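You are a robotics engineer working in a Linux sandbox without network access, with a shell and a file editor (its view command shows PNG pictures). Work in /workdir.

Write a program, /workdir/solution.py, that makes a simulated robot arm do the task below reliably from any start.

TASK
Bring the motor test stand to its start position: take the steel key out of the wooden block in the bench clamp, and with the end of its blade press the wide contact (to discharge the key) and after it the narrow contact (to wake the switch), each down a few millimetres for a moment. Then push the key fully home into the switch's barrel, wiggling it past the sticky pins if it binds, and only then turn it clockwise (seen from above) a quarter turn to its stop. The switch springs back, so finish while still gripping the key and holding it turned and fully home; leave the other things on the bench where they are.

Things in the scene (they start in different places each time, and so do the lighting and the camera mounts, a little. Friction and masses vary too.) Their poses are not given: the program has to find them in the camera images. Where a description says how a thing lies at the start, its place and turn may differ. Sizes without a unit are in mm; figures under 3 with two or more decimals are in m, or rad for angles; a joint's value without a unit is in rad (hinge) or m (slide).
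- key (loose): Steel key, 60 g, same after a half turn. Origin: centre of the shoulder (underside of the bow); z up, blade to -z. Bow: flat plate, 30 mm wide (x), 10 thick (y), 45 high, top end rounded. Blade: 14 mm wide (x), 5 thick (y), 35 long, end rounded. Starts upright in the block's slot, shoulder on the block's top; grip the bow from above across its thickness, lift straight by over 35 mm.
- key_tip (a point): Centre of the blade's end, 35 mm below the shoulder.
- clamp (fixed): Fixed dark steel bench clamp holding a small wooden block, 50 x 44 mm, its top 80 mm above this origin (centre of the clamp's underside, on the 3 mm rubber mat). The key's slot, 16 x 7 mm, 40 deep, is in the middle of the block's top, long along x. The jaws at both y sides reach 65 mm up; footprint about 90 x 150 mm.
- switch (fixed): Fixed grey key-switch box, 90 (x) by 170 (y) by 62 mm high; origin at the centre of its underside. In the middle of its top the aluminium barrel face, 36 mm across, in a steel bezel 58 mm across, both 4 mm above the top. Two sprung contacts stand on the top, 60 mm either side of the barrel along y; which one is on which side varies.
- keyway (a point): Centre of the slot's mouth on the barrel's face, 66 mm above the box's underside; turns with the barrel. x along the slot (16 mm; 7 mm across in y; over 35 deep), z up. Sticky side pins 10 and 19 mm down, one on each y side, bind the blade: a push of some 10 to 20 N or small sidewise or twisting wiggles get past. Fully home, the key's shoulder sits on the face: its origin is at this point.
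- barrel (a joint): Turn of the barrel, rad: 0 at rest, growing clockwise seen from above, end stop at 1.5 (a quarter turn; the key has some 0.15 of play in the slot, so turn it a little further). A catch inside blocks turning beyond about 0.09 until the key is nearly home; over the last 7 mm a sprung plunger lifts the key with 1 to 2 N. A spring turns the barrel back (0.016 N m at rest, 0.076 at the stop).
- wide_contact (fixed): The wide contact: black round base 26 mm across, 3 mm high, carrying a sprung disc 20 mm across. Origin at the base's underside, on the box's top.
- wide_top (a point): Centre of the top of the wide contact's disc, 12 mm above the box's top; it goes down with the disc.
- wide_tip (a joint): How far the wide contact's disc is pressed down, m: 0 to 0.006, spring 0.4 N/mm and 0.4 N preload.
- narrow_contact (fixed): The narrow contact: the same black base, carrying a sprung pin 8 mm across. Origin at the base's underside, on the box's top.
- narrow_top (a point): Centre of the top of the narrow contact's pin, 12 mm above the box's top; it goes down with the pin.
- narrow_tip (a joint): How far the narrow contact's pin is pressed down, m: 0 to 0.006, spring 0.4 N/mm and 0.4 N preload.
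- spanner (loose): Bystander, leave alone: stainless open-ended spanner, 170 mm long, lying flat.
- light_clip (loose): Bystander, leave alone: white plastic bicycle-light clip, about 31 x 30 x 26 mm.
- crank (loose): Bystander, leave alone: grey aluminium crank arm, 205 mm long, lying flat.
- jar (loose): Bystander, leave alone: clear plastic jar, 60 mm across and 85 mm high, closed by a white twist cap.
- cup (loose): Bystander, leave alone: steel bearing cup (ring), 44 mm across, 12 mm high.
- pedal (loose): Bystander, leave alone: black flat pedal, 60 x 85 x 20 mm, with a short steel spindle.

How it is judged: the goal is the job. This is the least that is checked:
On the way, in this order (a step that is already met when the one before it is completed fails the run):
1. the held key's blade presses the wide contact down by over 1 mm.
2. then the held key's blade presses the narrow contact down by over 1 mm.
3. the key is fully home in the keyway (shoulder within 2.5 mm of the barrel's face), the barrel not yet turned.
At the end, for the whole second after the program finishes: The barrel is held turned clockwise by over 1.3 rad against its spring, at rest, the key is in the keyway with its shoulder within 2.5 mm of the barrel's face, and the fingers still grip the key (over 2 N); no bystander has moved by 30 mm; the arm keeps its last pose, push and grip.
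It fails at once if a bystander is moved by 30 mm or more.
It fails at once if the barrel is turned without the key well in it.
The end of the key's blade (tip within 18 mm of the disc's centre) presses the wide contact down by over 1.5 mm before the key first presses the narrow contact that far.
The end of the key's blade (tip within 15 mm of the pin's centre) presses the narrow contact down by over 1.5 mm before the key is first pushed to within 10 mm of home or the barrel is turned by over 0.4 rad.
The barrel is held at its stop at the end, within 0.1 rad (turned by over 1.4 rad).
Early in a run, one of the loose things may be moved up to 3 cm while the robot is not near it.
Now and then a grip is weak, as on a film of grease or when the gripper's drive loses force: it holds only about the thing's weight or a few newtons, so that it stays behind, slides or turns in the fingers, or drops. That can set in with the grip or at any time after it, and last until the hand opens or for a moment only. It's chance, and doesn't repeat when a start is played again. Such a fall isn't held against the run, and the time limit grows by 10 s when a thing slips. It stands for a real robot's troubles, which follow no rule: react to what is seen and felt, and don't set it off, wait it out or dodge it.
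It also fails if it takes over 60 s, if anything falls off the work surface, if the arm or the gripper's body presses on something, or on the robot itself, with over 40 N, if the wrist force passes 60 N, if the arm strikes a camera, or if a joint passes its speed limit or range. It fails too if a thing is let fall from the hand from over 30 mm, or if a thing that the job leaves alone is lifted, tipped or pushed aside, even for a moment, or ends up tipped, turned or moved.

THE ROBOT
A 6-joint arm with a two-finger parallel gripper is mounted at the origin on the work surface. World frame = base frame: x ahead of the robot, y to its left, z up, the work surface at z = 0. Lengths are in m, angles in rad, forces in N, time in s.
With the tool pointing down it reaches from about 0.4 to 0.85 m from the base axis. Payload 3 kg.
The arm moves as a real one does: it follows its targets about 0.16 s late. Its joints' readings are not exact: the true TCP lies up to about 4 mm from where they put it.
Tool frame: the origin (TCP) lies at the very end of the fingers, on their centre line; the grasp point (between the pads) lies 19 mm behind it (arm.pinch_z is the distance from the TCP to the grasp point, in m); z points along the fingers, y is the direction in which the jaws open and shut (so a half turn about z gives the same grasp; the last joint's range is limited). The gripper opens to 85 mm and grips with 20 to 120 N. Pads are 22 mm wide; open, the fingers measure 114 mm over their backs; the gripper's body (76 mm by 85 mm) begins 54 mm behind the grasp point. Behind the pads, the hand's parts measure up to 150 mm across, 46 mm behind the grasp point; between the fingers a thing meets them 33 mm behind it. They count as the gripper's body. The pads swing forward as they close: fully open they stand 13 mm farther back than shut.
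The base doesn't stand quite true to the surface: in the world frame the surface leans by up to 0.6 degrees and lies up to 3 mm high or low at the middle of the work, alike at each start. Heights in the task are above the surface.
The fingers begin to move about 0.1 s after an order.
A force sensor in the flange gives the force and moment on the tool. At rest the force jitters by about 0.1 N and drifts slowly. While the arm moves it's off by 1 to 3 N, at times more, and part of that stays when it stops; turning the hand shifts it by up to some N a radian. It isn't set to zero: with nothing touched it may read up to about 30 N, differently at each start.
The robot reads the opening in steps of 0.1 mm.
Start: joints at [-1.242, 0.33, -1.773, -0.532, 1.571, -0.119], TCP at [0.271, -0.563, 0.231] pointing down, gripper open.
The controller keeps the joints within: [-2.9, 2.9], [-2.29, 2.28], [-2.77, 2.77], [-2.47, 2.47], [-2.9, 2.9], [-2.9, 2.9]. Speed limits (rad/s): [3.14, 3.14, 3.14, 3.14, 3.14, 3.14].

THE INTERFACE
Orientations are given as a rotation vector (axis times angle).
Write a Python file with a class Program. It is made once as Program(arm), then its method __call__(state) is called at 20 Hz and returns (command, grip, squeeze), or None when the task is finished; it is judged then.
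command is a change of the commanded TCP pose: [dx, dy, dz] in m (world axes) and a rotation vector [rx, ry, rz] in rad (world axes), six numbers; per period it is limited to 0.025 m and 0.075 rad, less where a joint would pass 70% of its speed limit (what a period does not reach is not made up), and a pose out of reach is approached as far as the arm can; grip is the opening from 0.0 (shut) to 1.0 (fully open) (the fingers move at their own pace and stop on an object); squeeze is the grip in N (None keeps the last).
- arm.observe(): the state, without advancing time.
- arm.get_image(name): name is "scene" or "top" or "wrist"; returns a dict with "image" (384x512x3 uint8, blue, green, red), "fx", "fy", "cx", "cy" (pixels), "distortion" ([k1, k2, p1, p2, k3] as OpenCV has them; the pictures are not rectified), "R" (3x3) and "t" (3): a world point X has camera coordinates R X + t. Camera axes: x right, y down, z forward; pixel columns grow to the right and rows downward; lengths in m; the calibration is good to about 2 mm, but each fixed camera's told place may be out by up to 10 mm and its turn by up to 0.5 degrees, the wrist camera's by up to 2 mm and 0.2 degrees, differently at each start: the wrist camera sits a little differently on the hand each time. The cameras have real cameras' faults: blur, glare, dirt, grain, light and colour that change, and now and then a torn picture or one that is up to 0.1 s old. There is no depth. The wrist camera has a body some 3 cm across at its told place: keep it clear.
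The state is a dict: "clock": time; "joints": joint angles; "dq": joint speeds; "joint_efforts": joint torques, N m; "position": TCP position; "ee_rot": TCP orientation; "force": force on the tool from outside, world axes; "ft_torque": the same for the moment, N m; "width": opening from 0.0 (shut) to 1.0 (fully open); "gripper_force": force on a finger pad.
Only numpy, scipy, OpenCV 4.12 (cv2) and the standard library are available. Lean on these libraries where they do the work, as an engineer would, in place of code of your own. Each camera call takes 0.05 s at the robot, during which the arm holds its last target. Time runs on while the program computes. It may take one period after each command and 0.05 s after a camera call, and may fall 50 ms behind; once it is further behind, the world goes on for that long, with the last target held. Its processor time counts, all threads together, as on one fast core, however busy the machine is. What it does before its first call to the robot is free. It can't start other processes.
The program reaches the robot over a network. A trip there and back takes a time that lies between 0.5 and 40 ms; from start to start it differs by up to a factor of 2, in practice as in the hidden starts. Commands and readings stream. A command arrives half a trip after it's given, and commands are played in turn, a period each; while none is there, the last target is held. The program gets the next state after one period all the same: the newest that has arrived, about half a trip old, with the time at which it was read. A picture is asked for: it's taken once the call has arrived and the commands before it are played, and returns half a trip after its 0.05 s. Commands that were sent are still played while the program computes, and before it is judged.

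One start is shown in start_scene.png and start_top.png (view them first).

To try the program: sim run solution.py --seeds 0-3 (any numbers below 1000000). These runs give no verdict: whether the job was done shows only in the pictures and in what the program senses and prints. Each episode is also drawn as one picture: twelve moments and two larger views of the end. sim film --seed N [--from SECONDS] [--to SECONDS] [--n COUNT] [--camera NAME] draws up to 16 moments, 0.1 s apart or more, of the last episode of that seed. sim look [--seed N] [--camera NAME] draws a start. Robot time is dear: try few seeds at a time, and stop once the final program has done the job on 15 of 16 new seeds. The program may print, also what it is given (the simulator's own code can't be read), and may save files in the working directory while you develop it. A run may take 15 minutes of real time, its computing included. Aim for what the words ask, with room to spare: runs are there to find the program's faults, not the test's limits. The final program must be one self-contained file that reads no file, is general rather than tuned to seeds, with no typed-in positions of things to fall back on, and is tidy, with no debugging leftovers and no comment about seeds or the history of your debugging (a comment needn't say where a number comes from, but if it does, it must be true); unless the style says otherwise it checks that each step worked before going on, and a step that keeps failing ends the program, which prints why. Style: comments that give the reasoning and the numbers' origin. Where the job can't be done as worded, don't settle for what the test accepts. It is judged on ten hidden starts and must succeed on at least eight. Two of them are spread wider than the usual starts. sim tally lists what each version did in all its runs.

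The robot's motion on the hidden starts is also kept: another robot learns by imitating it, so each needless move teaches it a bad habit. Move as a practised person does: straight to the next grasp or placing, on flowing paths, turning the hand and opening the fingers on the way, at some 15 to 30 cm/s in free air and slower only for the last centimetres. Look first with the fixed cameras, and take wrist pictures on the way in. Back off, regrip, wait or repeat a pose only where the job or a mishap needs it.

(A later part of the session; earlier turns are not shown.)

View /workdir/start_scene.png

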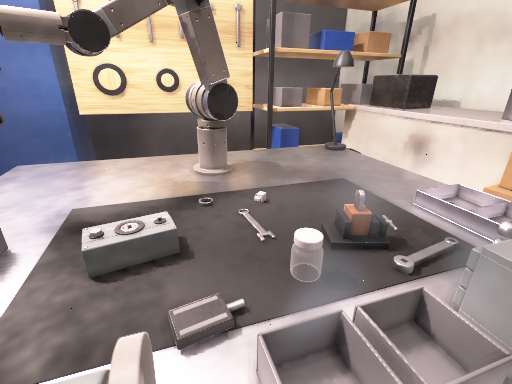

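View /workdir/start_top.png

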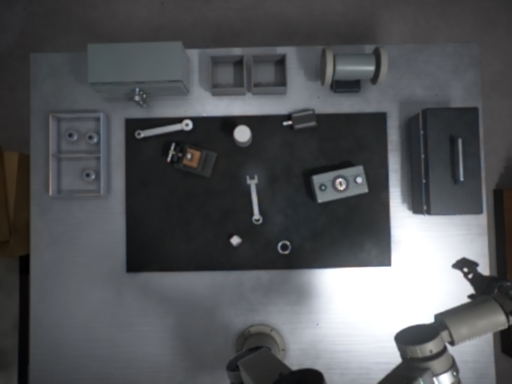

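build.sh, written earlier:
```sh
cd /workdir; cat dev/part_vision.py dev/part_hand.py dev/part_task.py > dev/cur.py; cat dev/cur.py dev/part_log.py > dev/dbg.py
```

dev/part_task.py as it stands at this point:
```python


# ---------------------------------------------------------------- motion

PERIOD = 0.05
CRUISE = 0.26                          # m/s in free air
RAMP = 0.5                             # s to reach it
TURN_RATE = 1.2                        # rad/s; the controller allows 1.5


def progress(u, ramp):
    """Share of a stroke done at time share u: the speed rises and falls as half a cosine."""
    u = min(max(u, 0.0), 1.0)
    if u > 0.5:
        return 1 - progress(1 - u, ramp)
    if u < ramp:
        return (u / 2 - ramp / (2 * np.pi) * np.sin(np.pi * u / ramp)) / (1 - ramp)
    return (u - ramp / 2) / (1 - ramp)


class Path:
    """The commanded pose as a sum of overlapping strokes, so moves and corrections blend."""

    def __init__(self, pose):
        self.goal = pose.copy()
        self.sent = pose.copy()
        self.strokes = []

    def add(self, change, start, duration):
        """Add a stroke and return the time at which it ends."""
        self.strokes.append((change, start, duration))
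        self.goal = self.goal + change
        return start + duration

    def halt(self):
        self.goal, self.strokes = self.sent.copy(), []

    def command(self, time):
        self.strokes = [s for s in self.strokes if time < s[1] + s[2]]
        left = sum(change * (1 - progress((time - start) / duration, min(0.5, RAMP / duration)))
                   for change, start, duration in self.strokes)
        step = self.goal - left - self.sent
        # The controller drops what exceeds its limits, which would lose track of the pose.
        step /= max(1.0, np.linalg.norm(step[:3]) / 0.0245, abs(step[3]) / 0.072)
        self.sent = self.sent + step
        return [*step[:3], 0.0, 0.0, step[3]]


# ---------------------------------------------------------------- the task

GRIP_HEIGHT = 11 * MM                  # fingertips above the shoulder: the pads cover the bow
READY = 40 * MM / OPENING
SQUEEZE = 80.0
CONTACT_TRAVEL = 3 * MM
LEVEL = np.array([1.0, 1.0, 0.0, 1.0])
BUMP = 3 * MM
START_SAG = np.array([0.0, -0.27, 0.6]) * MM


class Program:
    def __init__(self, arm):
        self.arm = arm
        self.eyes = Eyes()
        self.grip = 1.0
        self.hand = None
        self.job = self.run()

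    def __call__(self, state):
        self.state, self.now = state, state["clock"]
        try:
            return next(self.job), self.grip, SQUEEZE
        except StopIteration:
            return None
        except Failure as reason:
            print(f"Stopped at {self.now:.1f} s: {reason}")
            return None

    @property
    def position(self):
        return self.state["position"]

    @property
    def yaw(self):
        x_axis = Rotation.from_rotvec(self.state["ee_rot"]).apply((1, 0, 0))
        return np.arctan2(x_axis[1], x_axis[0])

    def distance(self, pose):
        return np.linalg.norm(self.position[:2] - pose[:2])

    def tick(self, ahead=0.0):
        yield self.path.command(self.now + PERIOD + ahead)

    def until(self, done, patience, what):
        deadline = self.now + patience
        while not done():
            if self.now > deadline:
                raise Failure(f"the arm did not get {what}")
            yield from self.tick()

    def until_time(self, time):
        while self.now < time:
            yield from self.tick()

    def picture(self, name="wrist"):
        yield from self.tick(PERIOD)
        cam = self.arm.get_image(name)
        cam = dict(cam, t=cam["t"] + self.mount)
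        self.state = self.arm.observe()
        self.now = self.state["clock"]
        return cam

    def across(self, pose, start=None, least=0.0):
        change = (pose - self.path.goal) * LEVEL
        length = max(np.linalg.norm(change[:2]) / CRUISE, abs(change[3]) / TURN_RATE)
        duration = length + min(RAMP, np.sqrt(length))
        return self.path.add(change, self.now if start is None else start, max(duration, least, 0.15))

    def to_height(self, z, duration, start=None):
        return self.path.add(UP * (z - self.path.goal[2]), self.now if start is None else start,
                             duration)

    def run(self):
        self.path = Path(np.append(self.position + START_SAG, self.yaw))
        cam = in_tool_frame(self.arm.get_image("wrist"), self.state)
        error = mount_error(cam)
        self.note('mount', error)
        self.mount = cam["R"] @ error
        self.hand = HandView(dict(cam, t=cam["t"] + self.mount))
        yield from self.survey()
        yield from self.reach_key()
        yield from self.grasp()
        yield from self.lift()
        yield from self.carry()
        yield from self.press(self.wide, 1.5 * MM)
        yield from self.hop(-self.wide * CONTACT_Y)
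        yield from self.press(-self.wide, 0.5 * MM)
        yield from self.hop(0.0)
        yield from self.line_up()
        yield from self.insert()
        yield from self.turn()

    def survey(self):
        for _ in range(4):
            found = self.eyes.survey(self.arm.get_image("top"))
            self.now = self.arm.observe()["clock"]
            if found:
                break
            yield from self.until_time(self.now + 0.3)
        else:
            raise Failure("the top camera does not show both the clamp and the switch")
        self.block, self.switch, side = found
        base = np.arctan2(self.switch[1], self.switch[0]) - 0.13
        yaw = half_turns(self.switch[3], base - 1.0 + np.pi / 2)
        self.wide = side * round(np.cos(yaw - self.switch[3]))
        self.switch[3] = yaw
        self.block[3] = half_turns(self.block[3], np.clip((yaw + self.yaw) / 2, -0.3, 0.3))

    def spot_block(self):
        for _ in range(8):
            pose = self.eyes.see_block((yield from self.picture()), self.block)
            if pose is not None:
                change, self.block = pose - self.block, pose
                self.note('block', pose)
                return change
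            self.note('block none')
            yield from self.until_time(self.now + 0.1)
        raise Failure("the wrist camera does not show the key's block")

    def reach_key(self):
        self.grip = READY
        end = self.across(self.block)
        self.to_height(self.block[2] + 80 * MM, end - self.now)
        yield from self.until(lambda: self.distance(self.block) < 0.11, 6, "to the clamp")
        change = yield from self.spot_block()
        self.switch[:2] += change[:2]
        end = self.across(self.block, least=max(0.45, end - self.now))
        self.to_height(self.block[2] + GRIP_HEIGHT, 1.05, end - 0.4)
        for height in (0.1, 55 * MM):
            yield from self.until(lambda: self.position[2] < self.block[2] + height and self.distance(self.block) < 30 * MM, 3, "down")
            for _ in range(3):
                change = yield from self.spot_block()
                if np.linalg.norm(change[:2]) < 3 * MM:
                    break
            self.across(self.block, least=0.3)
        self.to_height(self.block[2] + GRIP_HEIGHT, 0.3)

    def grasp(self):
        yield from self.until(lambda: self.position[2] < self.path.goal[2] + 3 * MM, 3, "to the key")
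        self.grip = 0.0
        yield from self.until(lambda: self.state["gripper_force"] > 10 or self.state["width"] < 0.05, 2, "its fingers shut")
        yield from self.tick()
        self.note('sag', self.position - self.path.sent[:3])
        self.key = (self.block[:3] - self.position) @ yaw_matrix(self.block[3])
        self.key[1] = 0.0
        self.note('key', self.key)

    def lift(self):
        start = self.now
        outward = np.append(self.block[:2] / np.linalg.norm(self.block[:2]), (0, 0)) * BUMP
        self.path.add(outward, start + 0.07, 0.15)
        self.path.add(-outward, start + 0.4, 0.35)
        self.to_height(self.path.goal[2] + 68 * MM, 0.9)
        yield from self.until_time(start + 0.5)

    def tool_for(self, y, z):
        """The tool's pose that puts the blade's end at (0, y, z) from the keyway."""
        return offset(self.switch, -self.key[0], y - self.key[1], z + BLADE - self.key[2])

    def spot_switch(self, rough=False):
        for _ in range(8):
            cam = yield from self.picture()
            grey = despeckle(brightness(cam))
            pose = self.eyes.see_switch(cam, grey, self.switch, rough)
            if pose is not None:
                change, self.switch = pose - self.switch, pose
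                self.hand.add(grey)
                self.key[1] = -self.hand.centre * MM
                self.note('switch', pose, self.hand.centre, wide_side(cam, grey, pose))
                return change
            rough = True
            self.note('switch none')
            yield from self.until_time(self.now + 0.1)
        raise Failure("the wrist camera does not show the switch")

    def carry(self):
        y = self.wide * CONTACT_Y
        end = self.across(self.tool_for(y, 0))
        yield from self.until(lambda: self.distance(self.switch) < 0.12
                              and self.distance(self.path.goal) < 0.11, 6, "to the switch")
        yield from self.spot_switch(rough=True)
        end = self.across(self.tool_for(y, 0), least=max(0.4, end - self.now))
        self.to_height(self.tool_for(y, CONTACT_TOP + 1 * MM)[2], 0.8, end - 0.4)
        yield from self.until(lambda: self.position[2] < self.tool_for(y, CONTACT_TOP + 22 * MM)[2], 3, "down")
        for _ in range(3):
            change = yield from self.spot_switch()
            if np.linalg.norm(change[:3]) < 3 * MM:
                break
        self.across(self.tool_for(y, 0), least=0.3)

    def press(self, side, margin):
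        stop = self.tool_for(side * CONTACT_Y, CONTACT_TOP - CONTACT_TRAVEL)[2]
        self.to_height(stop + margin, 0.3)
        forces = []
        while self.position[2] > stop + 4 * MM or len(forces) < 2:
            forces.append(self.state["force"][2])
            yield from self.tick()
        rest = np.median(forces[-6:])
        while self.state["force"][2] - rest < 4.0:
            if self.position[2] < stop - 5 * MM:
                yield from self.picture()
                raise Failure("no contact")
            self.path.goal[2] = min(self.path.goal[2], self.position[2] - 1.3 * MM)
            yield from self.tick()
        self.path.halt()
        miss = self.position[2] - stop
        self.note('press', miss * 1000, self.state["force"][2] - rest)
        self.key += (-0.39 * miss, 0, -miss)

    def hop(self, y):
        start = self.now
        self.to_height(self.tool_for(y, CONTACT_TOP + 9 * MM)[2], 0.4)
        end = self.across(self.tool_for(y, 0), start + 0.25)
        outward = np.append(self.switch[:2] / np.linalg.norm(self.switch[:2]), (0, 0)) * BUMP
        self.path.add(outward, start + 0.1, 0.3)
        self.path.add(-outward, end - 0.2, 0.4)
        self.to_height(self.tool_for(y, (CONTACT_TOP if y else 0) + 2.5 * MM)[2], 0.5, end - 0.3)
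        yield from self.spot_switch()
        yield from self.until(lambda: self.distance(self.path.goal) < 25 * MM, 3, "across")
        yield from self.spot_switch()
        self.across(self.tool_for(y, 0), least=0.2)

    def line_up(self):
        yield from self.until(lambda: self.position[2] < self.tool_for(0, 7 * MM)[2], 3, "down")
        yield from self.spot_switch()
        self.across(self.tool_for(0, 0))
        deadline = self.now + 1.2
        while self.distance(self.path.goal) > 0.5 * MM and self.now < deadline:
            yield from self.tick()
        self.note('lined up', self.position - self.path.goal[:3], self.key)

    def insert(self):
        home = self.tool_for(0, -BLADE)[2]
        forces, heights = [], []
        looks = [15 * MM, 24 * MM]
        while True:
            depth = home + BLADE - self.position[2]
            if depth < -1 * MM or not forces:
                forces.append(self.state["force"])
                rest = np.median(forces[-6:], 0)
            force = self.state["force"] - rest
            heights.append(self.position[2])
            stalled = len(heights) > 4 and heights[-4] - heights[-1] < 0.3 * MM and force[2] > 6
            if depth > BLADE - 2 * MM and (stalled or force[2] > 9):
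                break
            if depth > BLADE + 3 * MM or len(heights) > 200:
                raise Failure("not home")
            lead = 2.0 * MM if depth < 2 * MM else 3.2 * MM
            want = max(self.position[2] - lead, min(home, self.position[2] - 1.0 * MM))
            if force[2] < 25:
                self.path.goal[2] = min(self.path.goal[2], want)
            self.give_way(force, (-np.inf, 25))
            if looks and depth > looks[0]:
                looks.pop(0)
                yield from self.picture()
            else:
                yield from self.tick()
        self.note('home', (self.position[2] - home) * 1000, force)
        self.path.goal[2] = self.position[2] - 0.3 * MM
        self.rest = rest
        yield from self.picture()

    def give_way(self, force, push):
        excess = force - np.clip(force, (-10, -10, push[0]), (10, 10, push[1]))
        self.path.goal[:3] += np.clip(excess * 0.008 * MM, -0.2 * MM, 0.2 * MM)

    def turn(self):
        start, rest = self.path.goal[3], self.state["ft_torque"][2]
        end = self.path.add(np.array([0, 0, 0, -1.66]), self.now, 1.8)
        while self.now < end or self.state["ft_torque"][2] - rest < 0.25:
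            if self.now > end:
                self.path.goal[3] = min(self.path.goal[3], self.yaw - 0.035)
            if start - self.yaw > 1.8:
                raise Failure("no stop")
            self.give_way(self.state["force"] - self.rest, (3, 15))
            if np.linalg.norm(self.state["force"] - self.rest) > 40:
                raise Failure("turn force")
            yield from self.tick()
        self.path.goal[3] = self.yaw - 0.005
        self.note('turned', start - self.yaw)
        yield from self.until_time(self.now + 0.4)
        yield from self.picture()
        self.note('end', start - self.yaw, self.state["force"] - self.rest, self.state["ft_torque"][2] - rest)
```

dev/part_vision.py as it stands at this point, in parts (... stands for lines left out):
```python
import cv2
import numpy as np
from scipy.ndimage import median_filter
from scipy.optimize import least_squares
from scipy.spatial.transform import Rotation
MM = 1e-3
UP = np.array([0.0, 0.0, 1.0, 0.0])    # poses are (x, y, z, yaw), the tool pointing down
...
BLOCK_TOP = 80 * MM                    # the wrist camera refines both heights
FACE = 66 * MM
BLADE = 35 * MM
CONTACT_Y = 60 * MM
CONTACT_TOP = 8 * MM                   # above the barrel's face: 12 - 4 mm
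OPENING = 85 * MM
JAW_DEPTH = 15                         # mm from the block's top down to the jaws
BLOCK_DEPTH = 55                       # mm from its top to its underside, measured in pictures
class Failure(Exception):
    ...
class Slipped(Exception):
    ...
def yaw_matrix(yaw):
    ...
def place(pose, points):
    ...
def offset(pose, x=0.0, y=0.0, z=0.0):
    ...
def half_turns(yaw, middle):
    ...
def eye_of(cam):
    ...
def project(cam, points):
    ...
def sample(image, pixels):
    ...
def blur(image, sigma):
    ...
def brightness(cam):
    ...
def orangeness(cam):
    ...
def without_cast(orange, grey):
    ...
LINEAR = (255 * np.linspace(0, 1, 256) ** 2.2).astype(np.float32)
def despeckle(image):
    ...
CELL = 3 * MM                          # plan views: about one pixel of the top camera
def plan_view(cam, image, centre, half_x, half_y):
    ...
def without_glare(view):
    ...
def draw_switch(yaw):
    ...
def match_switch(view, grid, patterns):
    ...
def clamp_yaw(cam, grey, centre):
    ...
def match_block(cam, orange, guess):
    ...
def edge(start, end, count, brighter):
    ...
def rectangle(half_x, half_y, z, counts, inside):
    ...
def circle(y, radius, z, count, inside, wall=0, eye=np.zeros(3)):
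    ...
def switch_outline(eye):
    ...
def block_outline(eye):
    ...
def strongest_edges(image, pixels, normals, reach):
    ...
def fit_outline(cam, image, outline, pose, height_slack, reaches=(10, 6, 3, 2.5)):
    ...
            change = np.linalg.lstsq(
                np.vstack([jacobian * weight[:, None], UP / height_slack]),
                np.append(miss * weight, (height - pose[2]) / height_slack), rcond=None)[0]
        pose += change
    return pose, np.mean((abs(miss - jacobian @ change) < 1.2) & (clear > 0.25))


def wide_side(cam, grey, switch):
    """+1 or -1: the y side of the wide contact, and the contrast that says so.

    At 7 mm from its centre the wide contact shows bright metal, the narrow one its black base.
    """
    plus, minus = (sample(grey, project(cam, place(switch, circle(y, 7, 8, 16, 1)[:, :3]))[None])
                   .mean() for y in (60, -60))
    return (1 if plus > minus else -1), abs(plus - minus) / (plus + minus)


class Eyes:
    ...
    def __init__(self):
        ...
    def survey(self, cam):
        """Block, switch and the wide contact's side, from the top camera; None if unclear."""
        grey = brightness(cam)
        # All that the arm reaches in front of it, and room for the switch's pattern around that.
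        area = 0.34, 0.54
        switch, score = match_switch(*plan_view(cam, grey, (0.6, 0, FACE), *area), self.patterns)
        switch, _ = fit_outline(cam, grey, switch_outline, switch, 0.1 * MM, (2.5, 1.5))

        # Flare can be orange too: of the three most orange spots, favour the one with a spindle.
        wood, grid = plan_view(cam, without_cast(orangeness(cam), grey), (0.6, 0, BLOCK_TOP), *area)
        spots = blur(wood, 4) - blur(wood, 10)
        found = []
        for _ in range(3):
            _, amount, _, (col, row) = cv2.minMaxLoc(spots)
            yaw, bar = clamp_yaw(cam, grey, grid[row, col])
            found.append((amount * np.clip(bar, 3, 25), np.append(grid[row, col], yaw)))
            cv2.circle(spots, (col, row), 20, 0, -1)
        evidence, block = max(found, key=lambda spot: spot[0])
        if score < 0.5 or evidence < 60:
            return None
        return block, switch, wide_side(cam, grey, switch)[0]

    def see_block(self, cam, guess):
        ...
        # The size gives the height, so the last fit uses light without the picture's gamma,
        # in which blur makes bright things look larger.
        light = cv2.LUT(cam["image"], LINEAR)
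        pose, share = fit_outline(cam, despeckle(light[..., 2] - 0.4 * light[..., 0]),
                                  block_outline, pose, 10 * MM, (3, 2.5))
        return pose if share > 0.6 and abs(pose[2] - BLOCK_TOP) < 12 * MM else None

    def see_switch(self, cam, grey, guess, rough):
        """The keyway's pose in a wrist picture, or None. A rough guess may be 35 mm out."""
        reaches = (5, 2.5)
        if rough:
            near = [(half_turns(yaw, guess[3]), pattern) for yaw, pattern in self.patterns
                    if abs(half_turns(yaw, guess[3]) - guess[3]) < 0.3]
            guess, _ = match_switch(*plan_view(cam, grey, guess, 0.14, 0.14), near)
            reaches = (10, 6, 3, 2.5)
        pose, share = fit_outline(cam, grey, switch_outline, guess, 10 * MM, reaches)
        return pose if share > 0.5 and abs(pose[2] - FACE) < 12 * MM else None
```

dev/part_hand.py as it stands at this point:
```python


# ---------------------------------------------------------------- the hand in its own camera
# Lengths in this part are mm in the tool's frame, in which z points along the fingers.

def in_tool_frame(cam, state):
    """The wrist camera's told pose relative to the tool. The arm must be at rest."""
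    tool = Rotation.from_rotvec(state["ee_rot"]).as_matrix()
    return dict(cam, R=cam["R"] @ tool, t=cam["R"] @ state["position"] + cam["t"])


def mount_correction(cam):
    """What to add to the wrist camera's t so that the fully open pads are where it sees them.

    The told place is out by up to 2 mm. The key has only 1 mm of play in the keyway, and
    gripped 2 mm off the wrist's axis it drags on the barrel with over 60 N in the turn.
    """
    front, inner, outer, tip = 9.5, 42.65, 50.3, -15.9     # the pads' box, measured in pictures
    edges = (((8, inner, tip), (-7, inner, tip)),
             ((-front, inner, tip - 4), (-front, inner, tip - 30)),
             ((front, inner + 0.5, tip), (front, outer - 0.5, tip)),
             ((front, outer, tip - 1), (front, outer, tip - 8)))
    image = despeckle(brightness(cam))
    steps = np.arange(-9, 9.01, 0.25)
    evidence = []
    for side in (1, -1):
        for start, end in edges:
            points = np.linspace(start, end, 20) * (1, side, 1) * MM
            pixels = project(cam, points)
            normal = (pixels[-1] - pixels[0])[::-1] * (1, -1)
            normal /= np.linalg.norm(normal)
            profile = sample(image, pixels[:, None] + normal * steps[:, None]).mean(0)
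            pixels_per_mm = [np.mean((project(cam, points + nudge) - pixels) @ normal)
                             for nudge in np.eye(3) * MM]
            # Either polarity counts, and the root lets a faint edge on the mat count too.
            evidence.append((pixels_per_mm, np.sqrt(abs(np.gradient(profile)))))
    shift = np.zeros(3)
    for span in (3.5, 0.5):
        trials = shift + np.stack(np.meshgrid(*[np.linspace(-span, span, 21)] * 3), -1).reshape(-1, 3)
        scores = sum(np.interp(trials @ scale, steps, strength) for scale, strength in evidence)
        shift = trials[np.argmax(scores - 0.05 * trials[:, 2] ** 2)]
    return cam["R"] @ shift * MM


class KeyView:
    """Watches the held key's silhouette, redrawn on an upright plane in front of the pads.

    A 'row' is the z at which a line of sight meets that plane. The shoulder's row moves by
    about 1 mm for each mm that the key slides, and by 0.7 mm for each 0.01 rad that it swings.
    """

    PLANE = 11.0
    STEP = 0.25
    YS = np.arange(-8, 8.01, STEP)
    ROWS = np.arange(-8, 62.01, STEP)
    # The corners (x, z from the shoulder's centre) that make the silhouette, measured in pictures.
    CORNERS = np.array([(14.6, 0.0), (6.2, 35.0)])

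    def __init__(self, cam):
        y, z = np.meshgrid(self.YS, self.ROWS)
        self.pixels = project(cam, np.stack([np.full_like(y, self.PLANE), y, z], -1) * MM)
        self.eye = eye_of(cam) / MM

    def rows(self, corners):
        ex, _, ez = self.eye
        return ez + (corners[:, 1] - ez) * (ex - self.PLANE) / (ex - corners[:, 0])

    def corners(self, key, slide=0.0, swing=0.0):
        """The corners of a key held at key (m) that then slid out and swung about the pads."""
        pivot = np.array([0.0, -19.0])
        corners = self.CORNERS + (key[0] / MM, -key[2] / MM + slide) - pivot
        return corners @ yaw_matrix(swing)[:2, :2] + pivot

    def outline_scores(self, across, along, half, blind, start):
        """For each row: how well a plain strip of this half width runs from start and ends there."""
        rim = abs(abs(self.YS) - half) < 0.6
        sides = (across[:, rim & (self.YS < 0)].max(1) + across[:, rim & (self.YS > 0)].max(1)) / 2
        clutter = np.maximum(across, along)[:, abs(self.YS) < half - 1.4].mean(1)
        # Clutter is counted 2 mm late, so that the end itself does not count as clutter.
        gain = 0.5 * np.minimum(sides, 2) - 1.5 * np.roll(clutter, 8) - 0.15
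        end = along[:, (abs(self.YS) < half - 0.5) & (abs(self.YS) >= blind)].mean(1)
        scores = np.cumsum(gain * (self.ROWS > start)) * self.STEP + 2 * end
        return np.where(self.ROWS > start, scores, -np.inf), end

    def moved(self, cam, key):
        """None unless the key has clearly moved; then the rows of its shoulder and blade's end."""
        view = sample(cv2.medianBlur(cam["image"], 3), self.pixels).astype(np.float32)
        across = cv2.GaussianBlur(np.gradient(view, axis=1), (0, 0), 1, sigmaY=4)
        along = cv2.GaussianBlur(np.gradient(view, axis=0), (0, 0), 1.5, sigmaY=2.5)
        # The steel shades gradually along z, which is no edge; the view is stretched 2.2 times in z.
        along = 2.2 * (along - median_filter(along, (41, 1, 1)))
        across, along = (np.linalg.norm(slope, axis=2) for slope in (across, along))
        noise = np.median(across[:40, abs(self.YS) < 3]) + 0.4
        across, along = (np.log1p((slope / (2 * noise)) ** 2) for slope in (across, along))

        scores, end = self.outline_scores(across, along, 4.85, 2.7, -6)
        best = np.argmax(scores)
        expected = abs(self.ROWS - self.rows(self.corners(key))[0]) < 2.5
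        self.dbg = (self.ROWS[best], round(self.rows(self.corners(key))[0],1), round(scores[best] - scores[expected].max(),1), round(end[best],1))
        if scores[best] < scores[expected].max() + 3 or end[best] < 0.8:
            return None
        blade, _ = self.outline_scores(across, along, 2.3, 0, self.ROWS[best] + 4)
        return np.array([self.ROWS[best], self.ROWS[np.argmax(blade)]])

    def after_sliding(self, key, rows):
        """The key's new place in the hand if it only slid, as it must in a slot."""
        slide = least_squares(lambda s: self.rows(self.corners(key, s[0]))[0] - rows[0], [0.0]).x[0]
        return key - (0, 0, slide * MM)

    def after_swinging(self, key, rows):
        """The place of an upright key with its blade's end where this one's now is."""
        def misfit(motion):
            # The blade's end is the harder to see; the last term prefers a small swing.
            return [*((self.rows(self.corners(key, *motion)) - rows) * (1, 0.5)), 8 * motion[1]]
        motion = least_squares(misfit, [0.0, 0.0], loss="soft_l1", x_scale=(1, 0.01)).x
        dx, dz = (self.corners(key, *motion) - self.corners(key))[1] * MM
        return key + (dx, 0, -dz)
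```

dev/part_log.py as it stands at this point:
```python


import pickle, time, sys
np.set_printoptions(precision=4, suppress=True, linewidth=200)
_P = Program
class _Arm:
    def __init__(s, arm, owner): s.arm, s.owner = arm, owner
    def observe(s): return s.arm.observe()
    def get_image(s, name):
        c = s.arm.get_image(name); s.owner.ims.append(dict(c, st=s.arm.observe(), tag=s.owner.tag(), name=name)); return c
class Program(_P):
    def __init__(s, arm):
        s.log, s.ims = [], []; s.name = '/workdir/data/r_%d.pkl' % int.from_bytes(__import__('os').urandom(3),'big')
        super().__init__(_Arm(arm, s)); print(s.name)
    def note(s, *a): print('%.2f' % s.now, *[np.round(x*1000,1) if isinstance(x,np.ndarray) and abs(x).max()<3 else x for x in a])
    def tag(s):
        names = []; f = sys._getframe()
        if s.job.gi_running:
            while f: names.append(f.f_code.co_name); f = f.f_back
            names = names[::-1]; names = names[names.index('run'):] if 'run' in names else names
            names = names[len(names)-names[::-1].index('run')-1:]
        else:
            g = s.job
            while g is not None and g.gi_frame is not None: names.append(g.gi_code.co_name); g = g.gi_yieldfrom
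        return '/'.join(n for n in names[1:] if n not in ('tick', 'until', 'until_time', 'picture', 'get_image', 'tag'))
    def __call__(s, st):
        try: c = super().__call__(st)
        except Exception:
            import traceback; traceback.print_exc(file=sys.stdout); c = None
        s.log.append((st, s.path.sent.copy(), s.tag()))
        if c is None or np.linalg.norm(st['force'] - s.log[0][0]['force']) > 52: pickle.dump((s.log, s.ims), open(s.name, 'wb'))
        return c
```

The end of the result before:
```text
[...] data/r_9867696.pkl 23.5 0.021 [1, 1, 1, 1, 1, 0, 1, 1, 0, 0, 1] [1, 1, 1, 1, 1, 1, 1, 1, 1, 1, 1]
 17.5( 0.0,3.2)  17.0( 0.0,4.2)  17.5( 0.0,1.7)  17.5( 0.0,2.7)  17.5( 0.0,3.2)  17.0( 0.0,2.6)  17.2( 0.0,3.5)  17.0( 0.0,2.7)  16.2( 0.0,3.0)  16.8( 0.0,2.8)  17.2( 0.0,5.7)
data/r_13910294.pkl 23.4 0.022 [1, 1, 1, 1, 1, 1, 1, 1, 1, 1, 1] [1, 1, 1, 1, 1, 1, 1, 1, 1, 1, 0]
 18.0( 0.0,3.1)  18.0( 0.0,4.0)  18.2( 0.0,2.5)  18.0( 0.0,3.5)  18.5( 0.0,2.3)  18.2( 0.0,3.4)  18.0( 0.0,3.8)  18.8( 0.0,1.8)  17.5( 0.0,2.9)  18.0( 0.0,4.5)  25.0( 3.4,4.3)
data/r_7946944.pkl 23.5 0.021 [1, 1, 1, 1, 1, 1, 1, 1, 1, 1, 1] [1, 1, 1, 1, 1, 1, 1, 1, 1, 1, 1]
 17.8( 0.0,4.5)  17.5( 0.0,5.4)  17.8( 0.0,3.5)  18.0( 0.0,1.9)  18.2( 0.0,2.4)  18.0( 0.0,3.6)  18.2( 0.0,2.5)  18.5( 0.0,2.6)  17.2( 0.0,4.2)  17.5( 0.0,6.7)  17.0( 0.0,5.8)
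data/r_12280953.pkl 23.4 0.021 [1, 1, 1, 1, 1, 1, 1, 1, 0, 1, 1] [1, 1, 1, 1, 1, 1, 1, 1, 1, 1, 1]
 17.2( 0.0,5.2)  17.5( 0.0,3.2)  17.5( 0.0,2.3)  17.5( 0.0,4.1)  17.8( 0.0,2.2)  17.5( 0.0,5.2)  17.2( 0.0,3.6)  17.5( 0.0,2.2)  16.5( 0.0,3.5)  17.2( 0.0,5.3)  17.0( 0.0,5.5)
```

```bash
cd /workdir; cat > dev/part_task.py <<'E'


# ---------------------------------------------------------------- motion

PERIOD = 0.05
CRUISE = 0.26                          # m/s in free air
RAMP = 0.5                             # s to reach it
TURN_RATE = 1.2                        # rad/s; the controller allows 1.5


def progress(u, ramp):
    """Share of a stroke done at time share u; the speed rises and falls as half a cosine."""
    u = min(max(u, 0.0), 1.0)
    if u > 0.5:
        return 1 - progress(1 - u, ramp)
    if u < ramp:
        return (u / 2 - ramp / (2 * np.pi) * np.sin(np.pi * u / ramp)) / (1 - ramp)
    return (u - ramp / 2) / (1 - ramp)


def outward(pose, length):
    """A level step away from the robot's base."""
    return np.append(pose[:2] / np.linalg.norm(pose[:2]) * length, (0.0, 0.0))


class Path:
    """The commanded pose as a sum of overlapping strokes, so moves and corrections blend."""

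    def __init__(self, pose):
        self.goal = pose.copy()
        self.sent = pose.copy()
        self.strokes = []

    def add(self, change, start, duration):
        """Add a stroke and return the time at which it ends."""
        self.strokes.append((change, start, duration))
        self.goal = self.goal + change
        return start + duration

    def halt(self):
        self.goal, self.strokes = self.sent.copy(), []

    def command(self, time):
        self.strokes = [s for s in self.strokes if time < s[1] + s[2]]
        left = sum(change * (1 - progress((time - start) / duration, min(0.5, RAMP / duration)))
                   for change, start, duration in self.strokes)
        step = self.goal - left - self.sent
        # The controller drops what exceeds 0.025 m or 0.075 rad; send the excess next time.
        step /= max(1.0, np.linalg.norm(step[:3]) / 0.0245, abs(step[3]) / 0.072)
        self.sent = self.sent + step
        return [*step[:3], 0.0, 0.0, step[3]]


# ---------------------------------------------------------------- the task

GRIP_HEIGHT = 11 * MM                  # TCP above the shoulder: the pads then cover the bow
CARRY_HEIGHT = 115 * MM                # of the blade's end: 30 mm over the jar, the tallest thing
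READY = 40 * MM / OPENING              # 15 mm clear of the bow on each side
EASED = 22 * MM / OPENING              # lets go, yet keeps a key in the keyway from toppling
SQUEEZE = 80.0

# Measured on the robot.
START_SAG = np.array([0.0, -0.27, 0.6]) * MM   # the first reading lies this short of the target
CONTACT_TRAVEL = 3 * MM                # a contact comes to a firm stop here, at about 1.6 N
STOP_ANGLE = 1.68                      # hand's turn at the stop: 1.5, 0.15 of play, the pads' give
# The elbow sticks when it reverses, and the hand then strays 2 to 4 mm along the radius.
# A brief radial lead of this size breaks it loose in time.
ELBOW_LEAD = 3 * MM
ELBOW_LAG = 0.4 * MM                   # what is left of that, outwards, at the end of a descent
# The arm answers about 0.25 s after a command and is some 16 N/mm stiff. So near contact the
# target is kept a fixed lead below the hand: each mm gives 4 mm/s, and at most about 16 N.
TOUCH_LEAD = 1.3 * MM
ENTRY_LEAD = 2.0 * MM
PUSH_LEAD = 3.3 * MM
HOME_LEAD = 0.8 * MM

# Places to try, in mm along and across a slot, if the blade lands beside it; it has 1 mm of play.
SEARCH = ((0, 0), (0, 1.2), (0, -1.2), (2, 0), (-2, 0), (4, 0), (-4, 0))


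class Program:
    """Each step is a generator that yields one command per period."""

    def __init__(self, arm):
        self.arm = arm
        self.eyes = Eyes()
        self.grip = 1.0
        self.holding = False
        self.key = np.zeros(3)             # the shoulder's centre from the TCP: along, across, up
        self.forces = deque(maxlen=6)
        self.job = self.run()

    def __call__(self, state):
        self.state, self.now = state, state["clock"]
        self.forces.append(state["force"])
        try:
            return next(self.job), self.grip, SQUEEZE
        except StopIteration:
            print(f"Done at {self.now:.1f} s: the key is home and held at the barrel's stop.")
        except Failure as reason:
            print(f"Stopped at {self.now:.1f} s: {reason}.")
        return None

    def run(self):
        self.path = Path(np.append(self.position + START_SAG, self.yaw))
        cam = in_tool_frame(self.arm.get_image("wrist"), self.state)
        self.mount = mount_correction(cam)
        self.key_view = KeyView(dict(cam, t=cam["t"] + self.mount))
        yield from self.survey()
        yield from self.reach_key()
        # The places still to visit, as y on the switch: wide contact, narrow contact, keyway.
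        places = [self.wide * CONTACT_Y, -self.wide * CONTACT_Y, 0.0]
        for _ in range(4):
            try:
                yield from self.take_key()
                yield from self.carry(places[0])
                while len(places) > 1:
                    yield from self.press(places[0])
                    places.pop(0)
                    yield from self.hop(places[0])
                yield from self.enter(lambda: self.switch, self.spot_switch)
                yield from self.seat_and_turn()
                return
            except Slipped as mishap:
                print(f"{self.now:.1f} s: {mishap}; gripping it anew in the block.")
                yield from self.put_back()
        raise Failure("the key keeps slipping")

    # ------------------------------------------------------------ sensing and waiting

    @property
    def position(self):
        return self.state["position"]

    @property
    def yaw(self):
        x_axis = Rotation.from_rotvec(self.state["ee_rot"]).apply((1, 0, 0))
        return np.arctan2(x_axis[1], x_axis[0])

    @property
    def gripping(self):
        return 6 * MM < self.state["width"] * OPENING < 14 * MM     # the bow is 10 mm thick

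    def distance(self, pose):
        return np.linalg.norm(self.position[:2] - pose[:2])

    def resting_force(self):
        """The sensor's zero shifts with every move, so it is taken just before each contact."""
        return np.median(self.forces, 0)

    def tick(self, ahead=0.0):
        yield self.path.command(self.now + PERIOD + ahead)
        if not self.holding:
            return
        if self.state["gripper_force"] > SQUEEZE / 4:
            self.last_firm = self.now
        if not self.gripping:
            self.holding = False
            raise Slipped("the key left the fingers")
        if self.now > self.last_firm + 0.6:
            self.holding = False
            raise Slipped("the gripper lost its force")

    def until(self, done, patience, what=None):
        """Go on until done(). If that takes too long: fail, or without a 'what' just return."""
        deadline = self.now + patience
        while not done():
            if self.now > deadline:
                if what:
                    raise Failure(f"the arm did not {what}")
                return
            yield from self.tick()

    def until_time(self, time):
        while self.now < time:
            yield from self.tick()

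    def until_below(self, z):
        yield from self.until(lambda: self.position[2] < z, 4, "come down")

    def picture(self):
        # The target stands still for about two periods, so send one of them in advance.
        yield from self.tick(PERIOD)
        cam = self.arm.get_image("wrist")
        self.state = self.arm.observe()
        self.now = self.state["clock"]
        return dict(cam, t=cam["t"] + self.mount)

    def survey(self):
        for _ in range(4):
            found = self.eyes.survey(self.arm.get_image("top"))
            self.now = self.arm.observe()["clock"]
            if found:
                break
            yield from self.until_time(self.now + 0.3)
        else:
            raise Failure("the top camera does not show both the clamp and the switch")
        self.block, self.switch, side = found
        # The last joint reads about (bearing - 0.13 - yaw) and may not pass 2.9. Of the two ways
        # to face the keyway, take the one that leaves room for the turn.
        bearing = np.arctan2(self.switch[1], self.switch[0])
        yaw = half_turns(self.switch[3], bearing - 0.13 + STOP_ANGLE - 2.7 + np.pi / 2)
        self.wide = side * round(np.cos(yaw - self.switch[3]))
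        self.switch[3] = yaw
        self.block[3] = half_turns(self.block[3], np.clip((yaw + self.yaw) / 2, -0.3, 0.3))

    def spot_block(self):
        """Update the block's pose from a wrist picture; returns by how much it changed."""
        for _ in range(10):
            pose = self.eyes.see_block((yield from self.picture()), self.block)
            if pose is not None:
                change, self.block = pose - self.block, pose
                return change
            yield from self.until_time(self.now + 0.1)
        raise Failure("the wrist camera does not show the key's block")

    def spot_switch(self, rough=False):
        """Likewise for the switch. The same picture shows whether the key is still in place."""
        for _ in range(10):
            cam = yield from self.picture()
            pose = self.eyes.see_switch(cam, self.switch, rough)
            if pose is not None:
                change, self.switch = pose - self.switch, pose
                rows = yield from self.key_movement(cam)
                if rows is not None:
                    self.key = self.key_view.after_swinging(self.key, rows)
                    raise Slipped("the key moved in the fingers")
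                return change
            rough = True
            yield from self.until_time(self.now + 0.1)
        raise Failure("the wrist camera does not show the switch")

    def steady(self, spot):
        """Look until a sighting agrees with the one before: a picture may be stale or torn."""
        for _ in range(4):
            if np.linalg.norm((yield from spot())[:3]) < 3.5 * MM:
                return
        raise Failure("the wrist pictures do not agree with each other")

    def key_movement(self, cam=None, pushed=False):
        """The key's silhouette rows if two pictures show that it has moved, else None.

        A key that is being pushed on can only have moved into the hand.
        """
        for _ in range(2):
            rows = self.key_view.moved(cam or (yield from self.picture()), self.key, pushed)
            if rows is None:
                return None
            cam = None
        return rows

    # ------------------------------------------------------------ moving

    def across(self, pose, start=None, least=0.15):
        """Add a level stroke to a pose's x, y and yaw; returns the time at which it ends."""
        change = (pose - self.path.goal) * (1, 1, 0, 1)
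        cruising = max(np.linalg.norm(change[:2]) / CRUISE, abs(change[3]) / TURN_RATE)
        duration = max(cruising + min(RAMP, np.sqrt(cruising)), least)
        return self.path.add(change, start or self.now, duration)

    def to_height(self, z, duration, start=None):
        return self.path.add(UP * (z - self.path.goal[2]), start or self.now, duration)

    def creep_down(self, lead):
        self.path.goal[2] = min(self.path.goal[2], self.position[2] - lead)

    def give_way(self, force, sideways, least_push, most_push):
        """Yield to what the force exceeds these bounds by; slowly, as the arm answers late."""
        allowed = np.clip(force, (-sideways, -sideways, least_push), (sideways, sideways, most_push))
        self.path.goal[:3] += np.clip((force - allowed) * 0.008, -0.2, 0.2) * MM

    def tool_for(self, thing, y=0.0, z=0.0, x=0.0):
        """The tool's pose that puts the blade's end at (x, y, z) in a thing's frame."""
        return offset(thing, x - self.key[0], y - self.key[1], z + BLADE - self.key[2])

    def depth_in(self, slot):
        return self.tool_for(slot)[2] - self.position[2]

    # ------------------------------------------------------------ the steps

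    def reach_key(self):
        """One sweep to the key, corrected by wrist pictures on the way in."""
        self.grip = READY
        end = self.across(self.block)
        self.to_height(self.block[2] + 80 * MM, end - self.now)
        yield from self.until(lambda: self.distance(self.block) < 0.1, 8, "reach the clamp")
        change = yield from self.spot_block()
        self.switch[:2] += change[:2]      # the top camera's error is much the same there
        end = self.across(self.block, least=max(0.45, end - self.now))
        self.to_height(self.block[2] + GRIP_HEIGHT, 1.05, end - 0.35)
        yield from self.until(lambda: self.distance(self.block) < 25 * MM, 3, "reach the clamp")
        yield from self.spot_block()
        self.across(self.block - outward(self.block, ELBOW_LAG), least=0.3)
        yield from self.until_below(self.block[2] + 60 * MM)
        yield from self.steady(self.spot_block)
        self.across(self.block - outward(self.block, ELBOW_LAG), least=0.25)
        self.to_height(self.block[2] + GRIP_HEIGHT, 0.25)

    def close_on_key(self, slot, shoulder_z):
        """Shut the fingers as the hand arrives at a key that stands in a slot."""
        yield from self.until(lambda: abs(self.position[2] - self.path.goal[2]) < 3 * MM, 4,
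                              "reach the key")
        yield from self.until(lambda: self.distance(slot) < 2 * MM, 0.8)
        self.grip = 0.0
        yield from self.until(lambda: self.state["gripper_force"] > SQUEEZE / 2, 1.2)
        if not self.gripping:
            raise Failure("the fingers did not find the key upright in the slot")
        self.holding, self.last_firm = True, self.now
        # The fingers centre the key across its thickness.
        along = ((slot[:3] - self.position) @ yaw_matrix(slot[3]))[0]
        self.key = np.array([along, 0.0, shoulder_z - self.position[2]])
        self.key_seated = False

    def take_key(self):
        yield from self.close_on_key(self.block, self.block[2])
        start = self.now
        self.to_height(CARRY_HEIGHT + BLADE - self.key[2], 0.9)
        self.path.add(outward(self.block, ELBOW_LEAD), start + 0.07, 0.15)
        self.path.add(outward(self.block, -ELBOW_LEAD), start + 0.4, 0.35)
        # By then the target has risen 55 mm, so the 35 mm blade is out before the hand swerves.
        yield from self.until_time(start + 0.55)

    def carry(self, y):
        """Sweep over to a place on the switch and start down to it."""
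        end = self.across(self.tool_for(self.switch, y))
        yield from self.until(lambda: self.distance(self.switch) < 0.12
                              and self.distance(self.path.goal) < 0.11, 8, "reach the switch")
        yield from self.spot_switch(rough=True)
        end = self.across(self.tool_for(self.switch, y), least=max(0.4, end - self.now))
        self.to_height(self.tool_for(self.switch, z=CONTACT_TOP + 2 * MM)[2], 0.8, end - 0.4)
        yield from self.until_below(self.tool_for(self.switch, z=CONTACT_TOP + 24 * MM)[2])
        yield from self.steady(self.spot_switch)
        self.across(self.tool_for(self.switch, y), least=0.3)

    def press(self, y):
        """Press a contact to its stop. The spring alone is too soft to tell from the noise."""
        stop = self.tool_for(self.switch, z=CONTACT_TOP - CONTACT_TRAVEL)[2]
        self.to_height(stop + 0.5 * MM, 0.3)
        yield from self.until_below(stop + 4 * MM)
        rest, deadline = self.resting_force(), self.now + 5
        # Well above the expected stop, ask for more than the moving sensor's error can fake.
        while (self.state["force"] - rest)[2] < (4 if self.position[2] < stop + 1.5 * MM else 8):
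            if self.position[2] < stop - 4.5 * MM:
                self.key[2] += stop - self.position[2]
                raise Slipped("the key gave way on the contact")
            if self.now > deadline:
                raise Failure("the arm did not press the contact")
            self.creep_down(TOUCH_LEAD)
            yield from self.tick()
        self.path.halt()
        miss = self.position[2] - stop
        if abs(miss) > 3 * MM:
            self.key[2] -= miss
            raise Slipped("the key met the contact at the wrong height")
        self.key[2] -= miss / 2            # touch and sight are each good to about 0.5 mm

    def hop(self, y):
        """Arc from a pressed contact to the next place. The arm's lag gives the press its moment."""
        start = self.now
        self.to_height(self.tool_for(self.switch, z=CONTACT_TOP + 9 * MM)[2], 0.4)
        end = self.across(self.tool_for(self.switch, y), start + 0.25)
        landing = (CONTACT_TOP if y else 0.0) + 2.5 * MM
        self.to_height(self.tool_for(self.switch, z=landing)[2], 0.5, end - 0.3)
        self.path.add(outward(self.switch, ELBOW_LEAD), start + 0.1, 0.3)
        self.path.add(outward(self.switch, -ELBOW_LEAD), end - 0.2, 0.4)
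        yield from self.until(lambda: self.distance(self.path.goal) < 30 * MM, 3, "cross over")
        yield from self.steady(self.spot_switch)
        self.across(self.tool_for(self.switch, y), least=0.2)

    def enter(self, slot, spot=None):
        """Feel the blade 4 mm into a slot; slot() is its latest pose, which spot() refreshes."""
        for x, y in np.array(SEARCH) * MM:
            self.to_height(self.tool_for(slot(), z=2.5 * MM)[2], 0.3)
            yield from self.until_below(self.tool_for(slot(), z=7 * MM)[2])
            if spot:
                yield from self.steady(spot)
            self.across(self.tool_for(slot(), y, x=x) - outward(slot(), ELBOW_LAG / 2))
            yield from self.until(lambda: self.distance(self.path.goal) < 0.7 * MM, 1.2)
            self.rest, deadline = self.resting_force(), self.now + 4
            while (self.state["force"] - self.rest)[2] < 5 and self.now < deadline:
                if self.depth_in(slot()) > 4 * MM:
                    return
                self.creep_down(ENTRY_LEAD)
                yield from self.tick()
            self.path.halt()
            yield from self.until_time(self.to_height(self.tool_for(slot(), z=5 * MM)[2], 0.3) + 0.3)
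        raise Failure("the blade does not enter the slot")

    def seat_and_turn(self):
        doubt = 1.2 * MM                   # how far home may lie from where it is expected
        for _ in range(4):
            try:
                yield from self.seat(doubt)
                yield from self.turn()
                return
            except Slipped as mishap:
                if not self.gripping or self.depth_in(self.switch) < 6 * MM:
                    raise                  # the key would not stand in the keyway by itself
                print(f"{self.now:.1f} s: {mishap}; gripping it anew in the keyway.")
                yield from self.regrip()
                doubt = 5 * MM
        raise Failure("the key cannot be held home and turned")

    def check_pushed_key(self):
        rows = yield from self.key_movement(pushed=True)
        if rows is not None:
            self.key = self.key_view.after_sliding(self.key, rows)
            raise Slipped("the key slid up in the fingers")

    def seat(self, doubt):
        """Push the key past the pins until its shoulder sits on the barrel's face."""
        home = self.tool_for(self.switch, z=-BLADE)[2]
        # The turn is free of side loads if the wrist's axis is the barrel's, so let the slot's
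        # play take up the key's offset in the hand. The last push deflects the wrist outwards.
        self.path.add(offset(UP * 0 + (0, 0, 0, self.switch[3]), np.clip(self.key[0], -0.7 * MM, 0.7 * MM))
                      * (1, 1, 0, 0) - outward(self.switch, ELBOW_LAG), self.now, 1.0)
        looks = [d for d in (14 * MM, 24 * MM) if d > self.depth_in(self.switch)]  # past each pin
        track, wiggles = deque(maxlen=10), 0
        while True:
            above = self.position[2] - home
            force = self.state["force"] - self.rest
            track.append(self.position[2])
            stalled = len(track) == track.maxlen and track[0] - track[-1] < 0.3 * MM
            # The plunger and the pins' friction make up to 4 N; more than that is the shoulder.
            if above < doubt + 0.8 * MM and force[2] > 6 and (doubt < 2 * MM or stalled):
                break
            if above < -doubt - 1.5 * MM:
                self.key[2] -= above
                raise Slipped("the key gave way in the push")
            if stalled and force[2] > 6 and not self.path.strokes:
                wiggles += 1
                if wiggles > 8:
                    raise Failure("the key binds in the keyway")
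                self.wiggle()
            if force[2] < 25:
                self.creep_down(np.clip(above - doubt / 2, HOME_LEAD, PUSH_LEAD))
            self.give_way(force, 10, -np.inf, 25)
            if looks and BLADE - above > looks[0]:
                looks.pop(0)
                yield from self.check_pushed_key()
            else:
                yield from self.tick()
        self.path.goal[2] = self.position[2] - 0.2 * MM
        self.key[2] -= above
        yield from self.check_pushed_key()

    def wiggle(self):
        """A twist each way, well within the 0.15 rad of play, so that the barrel stays put."""
        for i, twist in enumerate((0.06, -0.12, 0.06)):
            self.path.add(np.array([0, 0, 0, twist]), self.now + 0.2 * i, 0.25)

    def turn(self):
        """Turn clockwise until the torque shows the stop."""
        start, rest = self.path.goal[3], self.state["ft_torque"][2]
        share, before_stop, deadline = 0.0, rest, self.now + 8
        while True:
            turned, torque = start - self.yaw, self.state["ft_torque"][2]
            force = self.state["force"] - self.rest
            # The torque's zero drifts by up to 0.6 N m a radian, the stop gives 6 N m a radian.
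            if turned < 1.5:
                before_stop = torque
                if torque - rest > 0.6 + 0.7 * turned:
                    raise Slipped("the catch blocks the turn")
            elif torque - before_stop > (0.15 if turned > 1.62 else 0.6):
                break
            if turned > 1.9 or self.now > deadline:
                raise Failure("the barrel's stop was not felt")
            # Slow down under a side load, to give the arm time to yield.
            share += PERIOD / 1.8 * np.clip((45 - np.linalg.norm(force)) / 20, 0, 1)
            self.path.goal[3] = min(self.path.goal[3], start - STOP_ANGLE * progress(share, 0.28))
            if share >= 1:
                self.path.goal[3] = min(self.path.goal[3], self.yaw - 0.025)
            self.give_way(force, 20, 3, 20)
            yield from self.tick()
        self.path.goal[3] = self.yaw - 0.01
        yield from self.check_pushed_key()
        if self.state["gripper_force"] < SQUEEZE / 4:
            raise Slipped("the gripper lost its force")

    # ------------------------------------------------------------ after a slip

    def let_go(self, opening):
        self.holding, self.grip = False, opening
        yield from self.until(lambda: self.state["width"] > 0.9 * opening, 2, "open its fingers")

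    def regrip(self):
        """Take a fresh hold of the key where it stands in the keyway."""
        self.holding = False
        self.path.halt()
        shoulder_z = max(self.position[2] + self.key[2], self.switch[2])
        if abs(self.path.goal[3] - self.switch[3]) > 0.1:
            # Let the spring down gently.
            yield from self.until_time(self.across(np.append(self.path.goal[:3], self.switch[3])) + 0.25)
        yield from self.let_go(EASED)
        self.across(self.switch)
        yield from self.until_time(self.to_height(shoulder_z + GRIP_HEIGHT, 0.3) + 0.4)
        self.rest = self.resting_force()
        yield from self.close_on_key(self.switch, shoulder_z)
        # While loose it may have sunk, or been lifted by the plunger.
        rows = yield from self.key_movement()
        if rows is not None:
            self.key = self.key_view.after_sliding(self.key, rows)

    def put_back(self):
        """Stand the key in the block again, open the hand and bring it to the grip."""
        self.holding = False
        self.path.halt()
        if self.gripping:
            yield from self.until_time(self.to_height(CARRY_HEIGHT + BLADE - self.key[2], 0.6) - 0.25)
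            end = self.across(self.tool_for(self.block))
            self.to_height(self.tool_for(self.block, z=5 * MM)[2], 0.6, end - 0.3)
            yield from self.until_time(end)
        if self.gripping:
            yield from self.enter(lambda: self.block)
            # A key that hangs askew straightens in the slot if the hand moves over the slot.
            self.across(self.block, least=1.5)
            deadline = self.now + 4
            while (self.position[2] > self.block[2] + GRIP_HEIGHT and self.now < deadline
                   and np.linalg.norm(self.state["force"] - self.rest) < 12):
                self.creep_down(np.clip(BLADE - self.depth_in(self.block), TOUCH_LEAD, PUSH_LEAD))
                yield from self.tick()
            self.path.halt()
        elif self.distance(self.block) > 40 * MM:
            raise Failure("the key fell, and a lying key cannot be gripped as the job needs")
        yield from self.let_go(READY)
        end = self.across(self.block)
        self.to_height(self.block[2] + GRIP_HEIGHT,
                       0.3 + abs(self.position[2] - self.block[2] - GRIP_HEIGHT) / 0.12, end)
E
python3 - <<'E'
s=open('/workdir/dev/part_vision.py').read()
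def rep(a,b):
    global s
    assert s.count(a)==1,a
    s=s.replace(a,b)
s='''"""Key switch: take the key, press the wide and then the narrow contact, push it home, turn it.

The top camera finds the clamp and the switch to within about 25 mm. On the way in, the wrist
camera fits their outlines to a fraction of a millimetre, its own mount error having been
measured on the open pads. Contacts, slot, shoulder and stop are then found by touch. The wrist
pictures also watch the key in the fingers: if it slips, it is stood in a slot and gripped anew.
"""
from collections import deque

'''+s
rep("def see_switch(self, cam, grey, guess, rough):","def see_switch(self, cam, guess, rough):")
rep("        reaches = (5, 2.5)\n","        grey, reaches = despeckle(brightness(cam)), (5, 2.5)\n")
rep('''    """+1 or -1: the y side of the wide contact, and the contrast that says so.''','''    """+1 or -1: the y side of the wide contact.''')
rep("return (1 if plus > minus else -1), abs(plus - minus) / (plus + minus)","return 1 if plus > minus else -1")
rep("wide_side(cam, grey, switch)[0]","wide_side(cam, grey, switch)")
open('/workdir/dev/part_vision.py','w').write(s)
s=open('/workdir/dev/part_hand.py').read()
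rep("def moved(self, cam, key):","def moved(self, cam, key, only_inwards):")
rep('''        blade, _ =''','''        if only_inwards and best > np.argmax(expected):
            return None
        blade, _ =''')
s=''.join(l for l in s.splitlines(True) if 'self.dbg' not in l)
open('/workdir/dev/part_hand.py','w').write(s)
s=open('/workdir/dev/part_task.py').read()
rep("        self.key_seated = False\n","")
rep('''        self.path.add(offset(UP * 0 + (0, 0, 0, self.switch[3]), np.clip(self.key[0], -0.7 * MM, 0.7 * MM))
                      * (1, 1, 0, 0) - outward(self.switch, ELBOW_LAG), self.now, 1.0)
''','''        centred = offset(self.path.goal, np.clip(self.key[0], -0.7 * MM, 0.7 * MM))
        self.across(centred - outward(self.switch, ELBOW_LAG / 2), least=1.0)
''')
open('/workdir/dev/part_task.py','w').write(s)
s=open('/workdir/dev/part_log.py').read()
rep("        s.log.append((st, s.path.sent.copy(), s.tag()))","""        tag = s.tag()
        s.log.append((st, s.path.sent.copy(), tag))
        if c is not None and FAULT: c = FAULT(s, st, tag, c)
        if c is None: s.summary()""")
s=s.replace("class Program(_P):","FAULT = None\nclass Program(_P):")
s+='''    def summary(s):
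        import itertools; out = []; prev = s.log[0][0]['force']
        for k, g in itertools.groupby(s.log, lambda l: l[2].split('/')[1] if l[2].startswith('seat_and_turn/') else l[2].split('/')[0]):
            g = list(g); F = np.array([l[0]['force'] for l in g])
            if k in ('press', 'enter', 'take_key'): prev = F[0]
            out.append('%s@%.1f:%.0fN' % (k, g[0][0]['clock'], np.linalg.norm(F - prev, axis=1).max()))
        print(*out)
        st = s.log[-1][0]
        print('key', s.key * 1000, 'turned %.3f' % (s.switch[3] - s.yaw), 'F', (st['force'] - getattr(s, 'rest', 0)).round(1), 'TCP-keyway', ((st['position'] - s.switch[:3]) * 1000).round(1), 'q6 %.2f' % st['joints'][5], 'grip %.0f' % st['gripper_force'])
'''
open('/workdir/dev/part_log.py','w').write(s)
E
sh dev/build.sh; mkdir data/old2; mv data/r_* data/old2; sim run dev/dbg.py --seeds 1,6,12,15,16,17 | grep -v drawn
```

```text
seed 1: ran (27.77 s, 0.15 s of it while the program computed)
  peaks (forces smoothed over 0.04 s; joint_speed as a share of its limit): {'wrist_N': 10.71, 'joint_speed': 0.41}
  printed:
    /workdir/data/r_12428185.pkl
    6.2 s: the gripper lost its force; gripping it anew in the block.
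    Done at 26.4 s: the key is home and held at the barrel's stop.
    reach_key@0.0:9N take_key@4.2:11N carry@5.6:3N put_back@6.2:3N take_key@12.0:9N carry@12.9:3N press@15.3:2N hop@16.1:9N press@17.3:2N hop@18.5:9N enter@19.4:1N seat@21.0:9N turn@23.7:11N @26.3:11N
    key [-0.1309  0.     -9.9233] turned 1.708 F [ 2.2 -6.7  7.9] TCP-keyway [ 0.4  0.4 10. ] q6 1.15 grip 80
seed 6: ran (24.23 s, 0.05 s of it while the program computed)
  peaks (forces smoothed over 0.04 s; joint_speed as a share of its limit): {'wrist_N': 26.28, 'joint_speed': 0.33}
  printed:
    /workdir/data/r_4576261.pkl
    4.8 s: the key left the fingers; gripping it anew in the block.
    Stopped at 22.9 s: the key binds in the keyway.
    reach_key@0.0:6N take_key@3.3:11N carry@4.6:1N put_back@4.8:1N take_key@5.2:11N carry@7.3:6N press@9.4:3N hop@10.2:10N press@11.4:3N hop@12.6:10N enter@13.4:2N seat@15.1:27N @22.9:25N
    key [ -0.3952   0.     -11.0068] turned 0.033 F [-1.5 -6.2 24.6] TCP-keyway [ 1.1  0.1 13.5] q6 0.32 grip 87
seed 12: ran (21.17 s, 0.12 s of it while the program computed)
  peaks (forces smoothed over 0.04 s; joint_speed as a share of its limit): {'wrist_N': 9.05, 'joint_speed': 0.41}
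  printed:
    /workdir/data/r_1121147.pkl
    Done at 19.8 s: the key is home and held at the barrel's stop.
    reach_key@0.0:3N take_key@4.9:9N carry@6.3:2N press@8.8:2N hop@9.8:10N press@10.9:3N hop@12.0:10N enter@12.9:1N seat@14.5:7N turn@17.1:10N @19.7:8N
    key [  0.0788   0.     -11.2115] turned 1.719 F [-1.2  2.1  9.1] TCP-keyway [-0.1 -0.  11.2] q6 1.78 grip 80
seed 15: ran (19.26 s)
  peaks (forces smoothed over 0.04 s; joint_speed as a share of its limit): {'wrist_N': 11.68, 'joint_speed': 0.41}
  printed:
    /workdir/data/r_6612391.pkl
    Done at 17.9 s: the key is home and held at the barrel's stop.
    reach_key@0.0:4N take_key@2.9:9N carry@4.4:3N press@7.3:2N hop@7.9:11N press@9.1:3N hop@10.3:9N enter@11.1:2N seat@12.9:7N turn@15.4:11N @17.9:10N
    key [  0.0479   0.     -12.2388] turned 1.707 F [ 8.2 -0.6  5.5] TCP-keyway [-0.1  0.4 12.2] q6 2.16 grip 80
seed 16: ran (32.36 s, 0.05 s of it while the program computed)
  peaks (forces smoothed over 0.04 s; joint_speed as a share of its limit): {'wrist_N': 44.36, 'joint_speed': 0.41}
  printed:
    /workdir/data/r_9063351.pkl
    9.0 s: the key met the contact at the wrong height; gripping it anew in the block.
    Done at 31.0 s: the key is home and held at the barrel's stop.
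    reach_key@0.0:4N take_key@4.3:14N carry@5.7:4N press@8.5:2N put_back@9.0:18N take_key@16.7:50N carry@17.6:3N press@20.5:2N hop@21.1:16N press@22.2:6N hop@23.1:10N enter@24.0:2N seat@25.7:8N turn@28.4:12N @30.9:11N
    key [ -0.0756   0.     -14.7686] turned 1.716 F [-6.  -0.9  9.2] TCP-keyway [ 0.   0.4 14.7] q6 0.86 grip 81
seed 17: ran (19.25 s, 0.12 s of it while the program computed)
  peaks (forces smoothed over 0.04 s; joint_speed as a share of its limit): {'wrist_N': 17.57, 'joint_speed': 0.41}
  printed:
    /workdir/data/r_15382259.pkl
    Done at 17.9 s: the key is home and held at the barrel's stop.
    reach_key@0.0:3N take_key@3.3:10N carry@4.7:3N press@6.7:2N hop@7.5:8N press@8.6:4N hop@9.7:9N enter@10.6:1N seat@12.2:7N turn@14.9:16N @17.8:16N
    key [ -0.0909   0.     -11.8078] turned 1.732 F [-8.9 -1.7 13.7] TCP-keyway [-0.1 -0.  11.7] q6 1.80 grip 81
6 run
```

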